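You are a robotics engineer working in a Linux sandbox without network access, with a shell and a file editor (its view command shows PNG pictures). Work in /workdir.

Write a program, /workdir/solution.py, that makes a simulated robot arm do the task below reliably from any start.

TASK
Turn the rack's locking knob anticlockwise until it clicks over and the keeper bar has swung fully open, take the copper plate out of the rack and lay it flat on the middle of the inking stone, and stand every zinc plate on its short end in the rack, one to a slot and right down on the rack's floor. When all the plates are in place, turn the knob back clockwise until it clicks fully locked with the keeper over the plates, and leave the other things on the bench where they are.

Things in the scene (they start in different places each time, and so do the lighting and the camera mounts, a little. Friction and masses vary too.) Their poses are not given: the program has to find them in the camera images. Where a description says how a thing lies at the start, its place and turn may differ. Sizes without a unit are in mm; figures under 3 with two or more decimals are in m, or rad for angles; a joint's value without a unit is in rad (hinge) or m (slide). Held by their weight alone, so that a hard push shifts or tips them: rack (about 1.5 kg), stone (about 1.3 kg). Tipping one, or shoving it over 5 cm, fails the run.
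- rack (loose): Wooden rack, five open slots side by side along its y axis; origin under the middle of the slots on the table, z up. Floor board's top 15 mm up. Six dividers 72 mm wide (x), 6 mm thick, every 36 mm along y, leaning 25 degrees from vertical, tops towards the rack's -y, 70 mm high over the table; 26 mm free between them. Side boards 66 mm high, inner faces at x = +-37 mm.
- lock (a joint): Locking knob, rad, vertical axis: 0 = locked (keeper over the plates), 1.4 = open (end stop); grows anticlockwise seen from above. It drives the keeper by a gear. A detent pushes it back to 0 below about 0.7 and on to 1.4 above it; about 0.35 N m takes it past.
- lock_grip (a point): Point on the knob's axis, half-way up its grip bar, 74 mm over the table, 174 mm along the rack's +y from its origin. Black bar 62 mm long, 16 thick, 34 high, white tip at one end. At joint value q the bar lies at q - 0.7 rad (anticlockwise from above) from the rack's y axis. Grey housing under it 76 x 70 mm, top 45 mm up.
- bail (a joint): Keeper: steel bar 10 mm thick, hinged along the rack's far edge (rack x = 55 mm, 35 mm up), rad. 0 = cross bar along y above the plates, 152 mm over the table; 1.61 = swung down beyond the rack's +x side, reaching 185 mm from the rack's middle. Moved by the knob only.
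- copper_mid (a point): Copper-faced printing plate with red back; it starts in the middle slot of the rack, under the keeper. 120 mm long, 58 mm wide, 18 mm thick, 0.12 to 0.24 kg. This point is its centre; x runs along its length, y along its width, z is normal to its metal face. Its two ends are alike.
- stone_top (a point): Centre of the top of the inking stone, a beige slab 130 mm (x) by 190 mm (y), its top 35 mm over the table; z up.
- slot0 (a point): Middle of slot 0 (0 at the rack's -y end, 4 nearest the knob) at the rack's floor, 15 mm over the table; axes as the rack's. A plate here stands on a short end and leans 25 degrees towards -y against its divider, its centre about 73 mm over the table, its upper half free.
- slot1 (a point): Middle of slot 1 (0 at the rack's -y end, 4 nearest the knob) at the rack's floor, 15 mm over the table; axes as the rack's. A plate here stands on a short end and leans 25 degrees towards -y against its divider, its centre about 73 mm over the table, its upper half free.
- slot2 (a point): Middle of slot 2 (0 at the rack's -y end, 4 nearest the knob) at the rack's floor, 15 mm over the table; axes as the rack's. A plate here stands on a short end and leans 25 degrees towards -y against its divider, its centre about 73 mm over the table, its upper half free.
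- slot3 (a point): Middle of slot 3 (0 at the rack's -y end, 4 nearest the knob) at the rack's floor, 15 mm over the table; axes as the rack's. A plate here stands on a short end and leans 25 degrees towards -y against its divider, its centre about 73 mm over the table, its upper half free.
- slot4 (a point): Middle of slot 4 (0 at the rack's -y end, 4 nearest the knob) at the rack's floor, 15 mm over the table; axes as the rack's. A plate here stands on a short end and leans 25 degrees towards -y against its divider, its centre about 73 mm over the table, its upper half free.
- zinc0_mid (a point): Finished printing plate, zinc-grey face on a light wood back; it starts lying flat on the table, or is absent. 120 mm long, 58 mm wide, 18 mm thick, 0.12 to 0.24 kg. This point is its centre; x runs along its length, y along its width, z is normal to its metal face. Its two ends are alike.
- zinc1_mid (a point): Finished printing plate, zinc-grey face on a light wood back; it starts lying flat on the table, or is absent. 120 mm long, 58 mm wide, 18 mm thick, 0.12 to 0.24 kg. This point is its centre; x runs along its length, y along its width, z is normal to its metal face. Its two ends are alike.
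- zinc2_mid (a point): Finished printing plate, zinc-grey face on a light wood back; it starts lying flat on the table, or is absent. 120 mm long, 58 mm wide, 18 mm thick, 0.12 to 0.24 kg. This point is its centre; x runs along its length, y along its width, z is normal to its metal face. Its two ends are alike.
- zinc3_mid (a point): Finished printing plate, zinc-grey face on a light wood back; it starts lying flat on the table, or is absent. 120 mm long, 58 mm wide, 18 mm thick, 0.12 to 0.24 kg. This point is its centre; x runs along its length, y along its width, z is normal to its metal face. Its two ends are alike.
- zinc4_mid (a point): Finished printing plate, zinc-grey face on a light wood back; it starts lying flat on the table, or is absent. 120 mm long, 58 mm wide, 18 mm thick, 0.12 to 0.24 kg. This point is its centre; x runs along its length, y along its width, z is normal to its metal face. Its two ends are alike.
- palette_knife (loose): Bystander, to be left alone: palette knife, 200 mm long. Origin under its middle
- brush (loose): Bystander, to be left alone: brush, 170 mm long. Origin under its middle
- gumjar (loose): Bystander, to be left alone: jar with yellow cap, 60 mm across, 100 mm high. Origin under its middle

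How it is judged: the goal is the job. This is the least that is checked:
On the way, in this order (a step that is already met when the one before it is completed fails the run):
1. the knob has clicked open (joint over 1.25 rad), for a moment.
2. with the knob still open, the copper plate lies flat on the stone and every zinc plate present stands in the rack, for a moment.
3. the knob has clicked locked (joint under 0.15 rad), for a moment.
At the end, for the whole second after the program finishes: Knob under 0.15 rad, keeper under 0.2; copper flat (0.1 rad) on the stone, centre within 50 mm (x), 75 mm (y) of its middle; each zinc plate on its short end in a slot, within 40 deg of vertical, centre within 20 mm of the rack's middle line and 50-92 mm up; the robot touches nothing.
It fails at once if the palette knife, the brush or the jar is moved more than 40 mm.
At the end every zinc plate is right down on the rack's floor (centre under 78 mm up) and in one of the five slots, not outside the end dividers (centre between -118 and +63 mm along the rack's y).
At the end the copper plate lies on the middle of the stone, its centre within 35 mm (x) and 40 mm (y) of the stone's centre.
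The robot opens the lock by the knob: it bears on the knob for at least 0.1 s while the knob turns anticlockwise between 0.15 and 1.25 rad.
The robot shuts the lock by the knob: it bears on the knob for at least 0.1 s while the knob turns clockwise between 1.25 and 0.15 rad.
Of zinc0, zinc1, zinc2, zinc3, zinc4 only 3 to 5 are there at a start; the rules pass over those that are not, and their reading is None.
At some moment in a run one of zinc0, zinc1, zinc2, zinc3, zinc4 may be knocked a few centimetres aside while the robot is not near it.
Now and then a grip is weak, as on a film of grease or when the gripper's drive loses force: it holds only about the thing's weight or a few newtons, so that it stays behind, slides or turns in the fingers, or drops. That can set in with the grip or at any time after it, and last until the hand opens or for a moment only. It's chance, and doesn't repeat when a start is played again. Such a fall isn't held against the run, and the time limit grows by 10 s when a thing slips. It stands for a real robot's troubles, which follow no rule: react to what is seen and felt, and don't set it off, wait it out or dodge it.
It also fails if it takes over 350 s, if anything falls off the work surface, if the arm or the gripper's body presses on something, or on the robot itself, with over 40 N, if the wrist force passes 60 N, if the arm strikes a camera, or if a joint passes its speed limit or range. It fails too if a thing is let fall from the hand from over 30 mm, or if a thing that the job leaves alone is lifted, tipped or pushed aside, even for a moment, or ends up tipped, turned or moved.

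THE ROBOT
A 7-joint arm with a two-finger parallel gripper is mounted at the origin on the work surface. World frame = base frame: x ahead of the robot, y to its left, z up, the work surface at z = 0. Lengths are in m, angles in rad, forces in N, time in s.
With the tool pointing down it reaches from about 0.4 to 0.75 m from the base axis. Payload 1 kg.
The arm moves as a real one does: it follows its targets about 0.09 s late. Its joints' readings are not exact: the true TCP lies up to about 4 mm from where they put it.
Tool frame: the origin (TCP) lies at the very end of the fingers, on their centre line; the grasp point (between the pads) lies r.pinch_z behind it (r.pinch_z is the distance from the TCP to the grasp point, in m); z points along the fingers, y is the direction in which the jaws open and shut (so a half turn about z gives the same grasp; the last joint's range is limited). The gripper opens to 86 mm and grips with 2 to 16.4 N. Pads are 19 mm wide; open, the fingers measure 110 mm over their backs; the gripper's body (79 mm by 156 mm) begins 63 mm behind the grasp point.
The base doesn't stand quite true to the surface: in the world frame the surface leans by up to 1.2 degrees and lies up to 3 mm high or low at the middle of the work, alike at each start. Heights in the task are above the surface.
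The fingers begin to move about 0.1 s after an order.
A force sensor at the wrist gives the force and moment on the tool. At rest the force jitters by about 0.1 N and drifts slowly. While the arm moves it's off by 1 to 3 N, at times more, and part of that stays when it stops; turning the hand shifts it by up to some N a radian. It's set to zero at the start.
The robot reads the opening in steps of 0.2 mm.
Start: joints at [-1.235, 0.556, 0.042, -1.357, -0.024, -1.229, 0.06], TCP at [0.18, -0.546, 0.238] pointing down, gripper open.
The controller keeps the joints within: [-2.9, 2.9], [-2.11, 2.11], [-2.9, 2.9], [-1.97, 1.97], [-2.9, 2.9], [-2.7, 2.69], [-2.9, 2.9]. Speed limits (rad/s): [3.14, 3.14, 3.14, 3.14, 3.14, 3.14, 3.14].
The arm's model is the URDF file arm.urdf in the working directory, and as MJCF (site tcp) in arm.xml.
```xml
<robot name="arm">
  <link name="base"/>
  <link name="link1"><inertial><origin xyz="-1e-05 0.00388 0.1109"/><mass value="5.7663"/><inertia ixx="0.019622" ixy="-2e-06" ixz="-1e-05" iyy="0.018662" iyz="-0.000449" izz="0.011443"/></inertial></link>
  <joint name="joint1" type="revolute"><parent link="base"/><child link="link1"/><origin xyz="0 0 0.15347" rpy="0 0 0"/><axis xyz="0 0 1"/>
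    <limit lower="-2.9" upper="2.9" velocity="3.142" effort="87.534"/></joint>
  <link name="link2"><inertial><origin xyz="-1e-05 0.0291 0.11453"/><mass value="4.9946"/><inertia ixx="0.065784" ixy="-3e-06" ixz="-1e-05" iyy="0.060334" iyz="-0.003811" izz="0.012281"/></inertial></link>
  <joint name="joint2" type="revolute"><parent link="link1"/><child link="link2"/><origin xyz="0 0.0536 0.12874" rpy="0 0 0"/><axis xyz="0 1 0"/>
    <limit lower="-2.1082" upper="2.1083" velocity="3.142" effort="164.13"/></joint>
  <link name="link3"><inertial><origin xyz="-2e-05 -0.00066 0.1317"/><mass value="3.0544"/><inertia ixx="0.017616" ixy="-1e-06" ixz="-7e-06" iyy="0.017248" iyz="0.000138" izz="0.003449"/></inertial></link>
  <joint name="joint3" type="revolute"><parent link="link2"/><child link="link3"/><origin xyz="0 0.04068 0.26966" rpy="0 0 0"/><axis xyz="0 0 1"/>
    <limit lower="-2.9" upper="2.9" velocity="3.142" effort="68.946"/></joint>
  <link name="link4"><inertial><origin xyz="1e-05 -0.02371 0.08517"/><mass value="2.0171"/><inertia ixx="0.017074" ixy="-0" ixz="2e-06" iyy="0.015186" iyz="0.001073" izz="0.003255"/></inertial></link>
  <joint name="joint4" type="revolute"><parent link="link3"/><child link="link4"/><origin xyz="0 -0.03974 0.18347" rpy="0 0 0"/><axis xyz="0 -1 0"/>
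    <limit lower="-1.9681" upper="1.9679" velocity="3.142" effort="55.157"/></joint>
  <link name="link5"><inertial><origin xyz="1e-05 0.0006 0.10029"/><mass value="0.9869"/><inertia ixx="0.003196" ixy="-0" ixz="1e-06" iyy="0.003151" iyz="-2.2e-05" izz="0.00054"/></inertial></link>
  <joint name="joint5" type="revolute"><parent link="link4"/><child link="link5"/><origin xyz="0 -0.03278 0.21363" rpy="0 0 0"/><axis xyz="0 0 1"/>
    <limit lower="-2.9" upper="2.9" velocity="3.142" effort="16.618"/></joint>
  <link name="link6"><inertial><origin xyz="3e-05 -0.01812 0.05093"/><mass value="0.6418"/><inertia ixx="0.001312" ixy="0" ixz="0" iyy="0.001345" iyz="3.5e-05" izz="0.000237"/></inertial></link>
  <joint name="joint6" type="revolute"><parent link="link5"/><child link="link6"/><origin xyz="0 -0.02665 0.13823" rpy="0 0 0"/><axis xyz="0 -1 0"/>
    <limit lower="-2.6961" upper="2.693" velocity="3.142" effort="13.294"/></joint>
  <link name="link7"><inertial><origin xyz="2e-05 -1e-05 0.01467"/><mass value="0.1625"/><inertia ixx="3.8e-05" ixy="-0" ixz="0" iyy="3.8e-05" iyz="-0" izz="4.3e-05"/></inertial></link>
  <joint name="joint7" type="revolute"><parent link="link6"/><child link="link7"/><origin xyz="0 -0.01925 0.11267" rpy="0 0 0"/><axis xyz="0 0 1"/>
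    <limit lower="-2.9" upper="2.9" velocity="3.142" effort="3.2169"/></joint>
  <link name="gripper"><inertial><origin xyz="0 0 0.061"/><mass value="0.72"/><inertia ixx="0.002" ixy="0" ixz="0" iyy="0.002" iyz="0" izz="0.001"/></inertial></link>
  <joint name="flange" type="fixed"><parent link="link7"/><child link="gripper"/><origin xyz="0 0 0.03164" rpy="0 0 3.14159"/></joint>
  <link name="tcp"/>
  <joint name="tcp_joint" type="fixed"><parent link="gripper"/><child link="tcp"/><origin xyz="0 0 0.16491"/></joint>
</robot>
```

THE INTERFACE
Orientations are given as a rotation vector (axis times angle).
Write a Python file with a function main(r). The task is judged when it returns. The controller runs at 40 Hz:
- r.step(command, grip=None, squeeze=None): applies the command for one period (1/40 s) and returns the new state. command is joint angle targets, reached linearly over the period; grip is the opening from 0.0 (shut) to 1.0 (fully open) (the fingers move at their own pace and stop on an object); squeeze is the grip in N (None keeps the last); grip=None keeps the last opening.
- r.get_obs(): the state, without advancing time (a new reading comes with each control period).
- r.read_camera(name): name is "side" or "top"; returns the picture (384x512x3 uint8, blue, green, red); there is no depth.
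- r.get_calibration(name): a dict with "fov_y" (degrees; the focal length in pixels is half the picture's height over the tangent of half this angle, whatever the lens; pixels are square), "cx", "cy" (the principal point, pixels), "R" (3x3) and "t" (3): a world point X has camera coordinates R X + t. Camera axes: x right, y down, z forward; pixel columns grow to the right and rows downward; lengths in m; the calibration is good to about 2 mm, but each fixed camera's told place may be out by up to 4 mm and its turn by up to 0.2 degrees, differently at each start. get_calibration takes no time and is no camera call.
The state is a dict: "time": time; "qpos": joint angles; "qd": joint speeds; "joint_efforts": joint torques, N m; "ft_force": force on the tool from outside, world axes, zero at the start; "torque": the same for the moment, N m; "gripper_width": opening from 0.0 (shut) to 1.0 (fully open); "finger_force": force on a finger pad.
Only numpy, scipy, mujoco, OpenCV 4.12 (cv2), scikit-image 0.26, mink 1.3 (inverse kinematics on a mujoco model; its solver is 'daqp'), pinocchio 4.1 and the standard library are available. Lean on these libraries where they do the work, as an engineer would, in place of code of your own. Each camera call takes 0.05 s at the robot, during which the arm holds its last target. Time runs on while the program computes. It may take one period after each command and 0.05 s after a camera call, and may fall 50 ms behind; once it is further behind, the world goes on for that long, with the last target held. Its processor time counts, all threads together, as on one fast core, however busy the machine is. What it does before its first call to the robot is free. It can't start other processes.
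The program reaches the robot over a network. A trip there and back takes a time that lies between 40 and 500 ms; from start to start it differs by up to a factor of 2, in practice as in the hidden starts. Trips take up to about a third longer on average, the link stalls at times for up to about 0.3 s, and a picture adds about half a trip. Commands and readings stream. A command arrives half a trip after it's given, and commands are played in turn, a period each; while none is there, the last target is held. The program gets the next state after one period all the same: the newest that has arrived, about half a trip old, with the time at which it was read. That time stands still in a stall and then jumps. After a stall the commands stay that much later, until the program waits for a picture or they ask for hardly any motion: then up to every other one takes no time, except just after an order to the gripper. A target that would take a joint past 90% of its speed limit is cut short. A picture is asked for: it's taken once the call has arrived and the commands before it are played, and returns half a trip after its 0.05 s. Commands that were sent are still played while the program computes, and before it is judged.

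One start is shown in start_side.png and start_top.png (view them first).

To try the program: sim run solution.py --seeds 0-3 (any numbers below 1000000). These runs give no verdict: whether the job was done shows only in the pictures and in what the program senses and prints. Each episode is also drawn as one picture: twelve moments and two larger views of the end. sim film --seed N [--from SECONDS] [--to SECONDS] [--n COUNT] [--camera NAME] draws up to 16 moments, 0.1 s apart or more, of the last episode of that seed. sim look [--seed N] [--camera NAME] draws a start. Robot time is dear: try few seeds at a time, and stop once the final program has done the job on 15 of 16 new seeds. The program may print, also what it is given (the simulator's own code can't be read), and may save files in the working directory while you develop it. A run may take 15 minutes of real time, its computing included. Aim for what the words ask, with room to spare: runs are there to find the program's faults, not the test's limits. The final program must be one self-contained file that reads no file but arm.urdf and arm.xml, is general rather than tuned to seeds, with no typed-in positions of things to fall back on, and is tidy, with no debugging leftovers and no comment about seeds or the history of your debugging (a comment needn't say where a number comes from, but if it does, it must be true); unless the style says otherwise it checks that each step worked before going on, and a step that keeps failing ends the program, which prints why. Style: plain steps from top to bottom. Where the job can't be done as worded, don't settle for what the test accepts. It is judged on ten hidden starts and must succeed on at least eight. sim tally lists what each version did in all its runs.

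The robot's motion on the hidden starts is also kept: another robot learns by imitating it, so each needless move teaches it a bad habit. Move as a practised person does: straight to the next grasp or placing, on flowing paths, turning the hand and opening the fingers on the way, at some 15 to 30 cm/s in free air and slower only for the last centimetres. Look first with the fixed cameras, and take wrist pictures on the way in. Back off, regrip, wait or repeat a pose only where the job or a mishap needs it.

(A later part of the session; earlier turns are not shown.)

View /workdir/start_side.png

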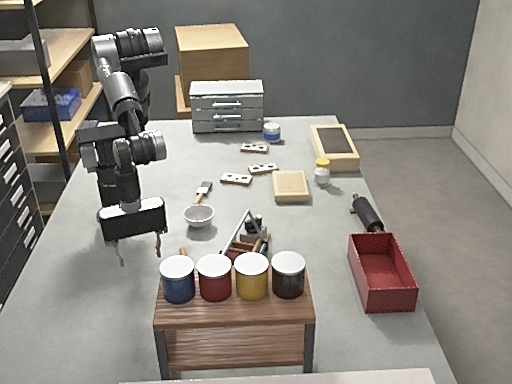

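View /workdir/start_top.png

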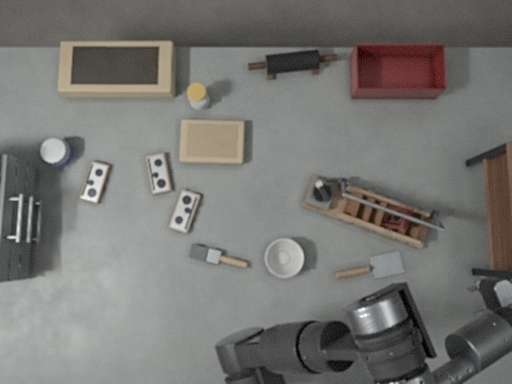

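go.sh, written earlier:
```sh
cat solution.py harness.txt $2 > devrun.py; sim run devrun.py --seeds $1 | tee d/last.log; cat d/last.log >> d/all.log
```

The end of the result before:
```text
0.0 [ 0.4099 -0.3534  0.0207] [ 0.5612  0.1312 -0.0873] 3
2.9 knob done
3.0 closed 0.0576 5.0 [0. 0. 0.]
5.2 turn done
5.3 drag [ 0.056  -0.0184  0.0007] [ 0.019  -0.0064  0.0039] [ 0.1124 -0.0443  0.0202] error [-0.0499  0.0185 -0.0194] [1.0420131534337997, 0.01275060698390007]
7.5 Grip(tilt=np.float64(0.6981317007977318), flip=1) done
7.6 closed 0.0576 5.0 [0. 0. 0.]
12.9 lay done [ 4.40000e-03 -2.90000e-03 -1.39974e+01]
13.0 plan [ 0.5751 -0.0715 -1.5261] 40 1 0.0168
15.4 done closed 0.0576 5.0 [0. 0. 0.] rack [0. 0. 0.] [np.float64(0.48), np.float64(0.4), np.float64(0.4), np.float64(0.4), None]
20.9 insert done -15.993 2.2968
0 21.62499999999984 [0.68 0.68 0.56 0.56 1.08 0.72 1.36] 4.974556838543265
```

```bash
cd /workdir; bash go.sh 0,1,5,6 | sed 's/np.float64//g'
```

```text
seed 0: ran (51.84 s, 0.67 s of it while the program computed)
  peaks (forces smoothed over 0.04 s; joint_speed as a share of its limit): {'wrist_N': 21.6, 'joint_speed': 0.73}
  printed:
    key 026373
    0.0 [ 0.4099 -0.3534  0.0207] [ 0.5612  0.1312 -0.0873] 3
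    3.4 knob done
    4.0 closed 0.016 16.3893 [ 0.9677 -1.0805 -0.5098]
    6.2 turn done
    6.3 drag [3.9157 0.5093 0.0198] [ 0.8321 -0.3468 -0.0645] [-0.329   0.3657 -0.2867] error [1.8362 2.8853 0.2485] [0.009991839528083801, 0.3234122693538666]
    8.9 Grip(tilt=(0.6981317007977318), flip=1) done
    9.4 closed 0.0581 16.3978 [-0.2606  0.3722 -0.1341]
    13.8 lay touch [0.562  0.0649 1.2043]
    13.9 plan [0.4863 0.4177 1.6553] 40 1 0.0665
    17.8 done closed 0.0581 16.3964 [-0.4945  0.2519 -0.4021] rack [-0.4983 -0.0639 -3.7446] [(0.04), (0.0), (0.0), (0.0), (0.0)]
    24.1 insert touch 0.6182 1.5801
    24.2 plates [([0.573, -0.074, -1.526], False), ([0.283, 0.33, -2.556], False), ([0.561, 0.129, 1.492], True)] 3
    24.2 plan [ 0.5732 -0.0744 -1.5261] 40 1 0.0168
    28.4 done closed 0.0581 16.3934 [-0.2409 -0.4619  1.056 ] rack [0. 0. 0.] [(1.0), (0.88), (0.0), (0.0), None]
    33.0 insert touch -0.3631 1.2034
    33.1 plates [([0.283, 0.33, -2.556], False), ([0.561, 0.129, 1.491], True)] 2
    33.1 plan [ 0.2832  0.3296 -2.556 ] 40 1 0.068
    38.9 done closed 0.0581 16.3947 [ 0.0146 -0.1699 -0.5749] rack [ 0.0904 -0.0117  1.6071] [(0.44), (1.0), (0.76), (0.0), (0.0)]
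    44.8 insert touch 4.8872 1.4111
    44.9 plates [([0.561, 0.129, 1.491], True)] 1
    47.6 knob done
    48.3 closed 0.016 16.3566 [-1.0802 -1.2313  0.5526]
    49.0 turn bump
    49.2 [0.005342787131667137, 0.3843300901353359] [(0.44), (0.48), (1.0), (0.4), (0.0)]
seed 1: stopped at 9.19 s: the arm or the gripper's body pressed on something with over 40 N (gripper body/arm wrist3 on bail_c1) (9.19 s, 0.16 s of it while the program computed)
  peaks (forces smoothed over 0.04 s; joint_speed as a share of its limit): {'wrist_N': 17.74, 'joint_speed': 0.76}
  printed:
    key 233629
    0.0 [ 0.437  -0.3208  0.0103] [0.5863 0.1612 0.0873] 3
    3.5 knob done
    4.1 closed 0.0162 16.1536 [-0.6357 -1.8668  1.8087]
    5.2 turn bump
    5.3 drag [-8.5259  3.7038 -0.1152] [-0.4361 -0.9103  0.1129] [ 8.4865  3.6783 -2.6464] error [ -7.7399 -10.756    2.7578] [0.02995634451508522, 0.013736136257648468]
    7.9 Grip(tilt=(0.6981317007977318), flip=1) done
seed 5: ran (73.88 s, 0.98 s of it while the program computed)
  peaks (forces smoothed over 0.04 s; joint_speed as a share of its limit): {'wrist_N': 16.82, 'joint_speed': 0.45}
  printed:
    key 099885
    0.0 [ 0.4682 -0.3847 -0.0278] [ 0.6612 -0.0637 -0.0873] 5
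    3.5 knob done
    4.1 closed 0.016 16.3683 [ 0.2732 -2.321  -0.3185]
    5.8 turn done
    6.0 drag [-0.4376  0.6708 -0.0131] [ 0.5539 -1.0144  0.1861] [-1.4615  0.053  -1.9832] error [0.4692 1.3148 1.9557] [0.048342807218432426, 0.12688133493065834]
    8.5 Grip(tilt=(0.6981317007977318), flip=1) done
    9.2 closed 0.0581 16.3833 [-0.3151  0.1289  0.2542]
    13.1 lay touch [ 0.2708  0.4765 -0.2503]
    13.2 plan [0.5274 0.1534 1.4475] 40 1 0.0239
    17.0 done closed 0.0583 16.3376 [-0.0908 -0.0828  0.3214] rack [0. 0. 0.] [(0.36), (0.0), (0.0), (0.0), (0.0)]
    22.3 insert touch 0.8267 1.2603
    22.4 plates [([0.317, 0.297, 2.546], False), ([0.623, 0.218, 2.02], False), ([0.491, 0.402, 1.906], False), ([0.66, -0.057, 1.478], True), ([0.398, 0.125, -0.803], False)] 5
    22.4 plan [0.4914 0.4024 1.9064] 40 1 0.062
    28.4 done closed 0.0583 16.3331 [-0.1381 -0.1816 -0.5419] rack [-0.5603  0.6082 -2.6215] [(1.0), (0.96), (0.0), (0.0), (0.0)]
    34.6 insert touch -0.0695 1.2107
    34.7 plates [([0.317, 0.297, 2.546], False), ([0.623, 0.218, 2.02], False), ([0.66, -0.057, 1.477], True), ([0.398, 0.125, -0.803], False)] 4
    34.7 plan [0.6234 0.2184 2.0205] 40 1 0.0492
    39.8 done closed 0.0581 16.3671 [-0.0792  0.0256 -0.0431] rack [ 0.1364 -0.0217 -1.39  ] [(0.68), (1.0), (0.96), (0.0), (0.0)]
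    45.4 insert touch -1.3038 1.3892
    45.5 plates [([0.317, 0.297, 2.546], False), ([0.66, -0.057, 1.477], True), ([0.398, 0.125, -0.802], False)] 3
    45.5 plan [ 0.3979  0.1252 -0.8018] 40 1 0.0223
    50.1 done closed 0.0581 16.3474 [-0.0763 -0.2677  0.1098] rack [-0.0154  0.044   2.261 ] [(0.56), (0.48), (1.0), (0.76), (0.0)]
    55.1 insert touch -1.8053 1.1195
    55.2 plates [([0.317, 0.297, 2.546], False), ([0.66, -0.057, 1.477], True)] 2
    55.2 plan [0.3166 0.2968 2.5458] 40 1 0.111
    60.4 done closed 0.0581 16.395 [ 0.0707 -0.0239 -0.4508] rack [-0.0794 -0.1725 -1.0415] [(0.56), (0.48), (0.56), (1.0), (0.6)]
    66.0 insert touch -2.5396 1.6962
    66.0 plates [([0.66, -0.057, 1.477], True)] 1
    68.7 knob done
    69.3 closed 0.016 16.3914 [0.6967 0.2678 0.0489]
    71.1 turn done
    71.2 [0.12441218085587025, 0.018582545220851898] [(0.96), (0.8), (0.92), (0.8), (1.0)]
seed 6: ran (47.82 s, 0.78 s of it while the program computed)
  peaks (forces smoothed over 0.04 s; joint_speed as a share of its limit): {'wrist_N': 29.26, 'joint_speed': 0.45}
  printed:
    key 092064
    0.0 [ 0.5517 -0.2645  0.05  ] [0.6912 0.0363 0.0873] 5
    4.0 knob done
    4.7 closed 0.016 16.3911 [ 1.2382 -2.2554 -1.0793]
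    6.3 turn done
    6.5 drag [-1.5213 -0.0527 -0.0099] [ 0.8884 -0.9427  0.0287] [-1.7329 -0.9794 -1.6285] error [-0.3142  1.4911  1.6065] [0.020974157378077507, 0.4775048606097698]
    9.1 Grip(tilt=(0.6981317007977318), flip=1) done
    9.8 closed 0.0581 16.3805 [-0.5849  0.0146  0.1802]
    13.6 lay touch [ 0.1983  0.6586 -1.3999]
    13.7 plan [0.4477 0.453  0.8771] 40 1 0.0396
    19.1 done closed 0.0581 16.3942 [-0.3847  0.4136  0.1818] rack [-0.3609 -0.1659  0.5189] [(0.0), (0.0), (0.0), (0.0), (0.0)]
    25.8 insert touch 5.4843 1.5291
    25.9 plates [([0.507, 0.347, 0.501], False), ([0.638, 0.208, 0.48], False), ([0.442, 0.146, -0.731], False), ([0.316, 0.276, 0.433], False), ([0.69, 0.038, 1.659], True)] 5
    25.9 plan [ 0.4422  0.1459 -0.7311] 40 1 0.0414
    30.7 done closed 0.0583 16.3382 [0.1919 0.1232 0.5259] rack [ 0.3558  0.9888 -2.2834] [(1.0), (0.56), (0.0), (0.0), (0.0)]
    35.6 insert touch -1.5628 1.5439
    35.7 plates [([0.507, 0.347, 0.5], False), ([0.638, 0.208, 0.479], False), ([0.316, 0.276, 0.433], False), ([0.69, 0.038, 1.659], True)] 4
    35.7 plan [0.6385 0.2078 0.4794] 32 1 0.0131
    40.4 done closed 0.0581 16.3966 [-0.2746  0.0533  0.1031] rack [-1.1000e-03 -1.1699e+00 -1.6400e-02] [(0.48), (1.0), (0.36), (0.0), (0.0)]
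    44.2 insert touch 64.6193 8.5292
seed 0 drawn, picture: /workdir/pics/film_21_0.png
seed 1 drawn, picture: /workdir/pics/film_21_1.png
seed 5 drawn, picture: /workdir/pics/film_21_5.png
seed 6 drawn, picture: /workdir/pics/film_21_6.png
4 run
```

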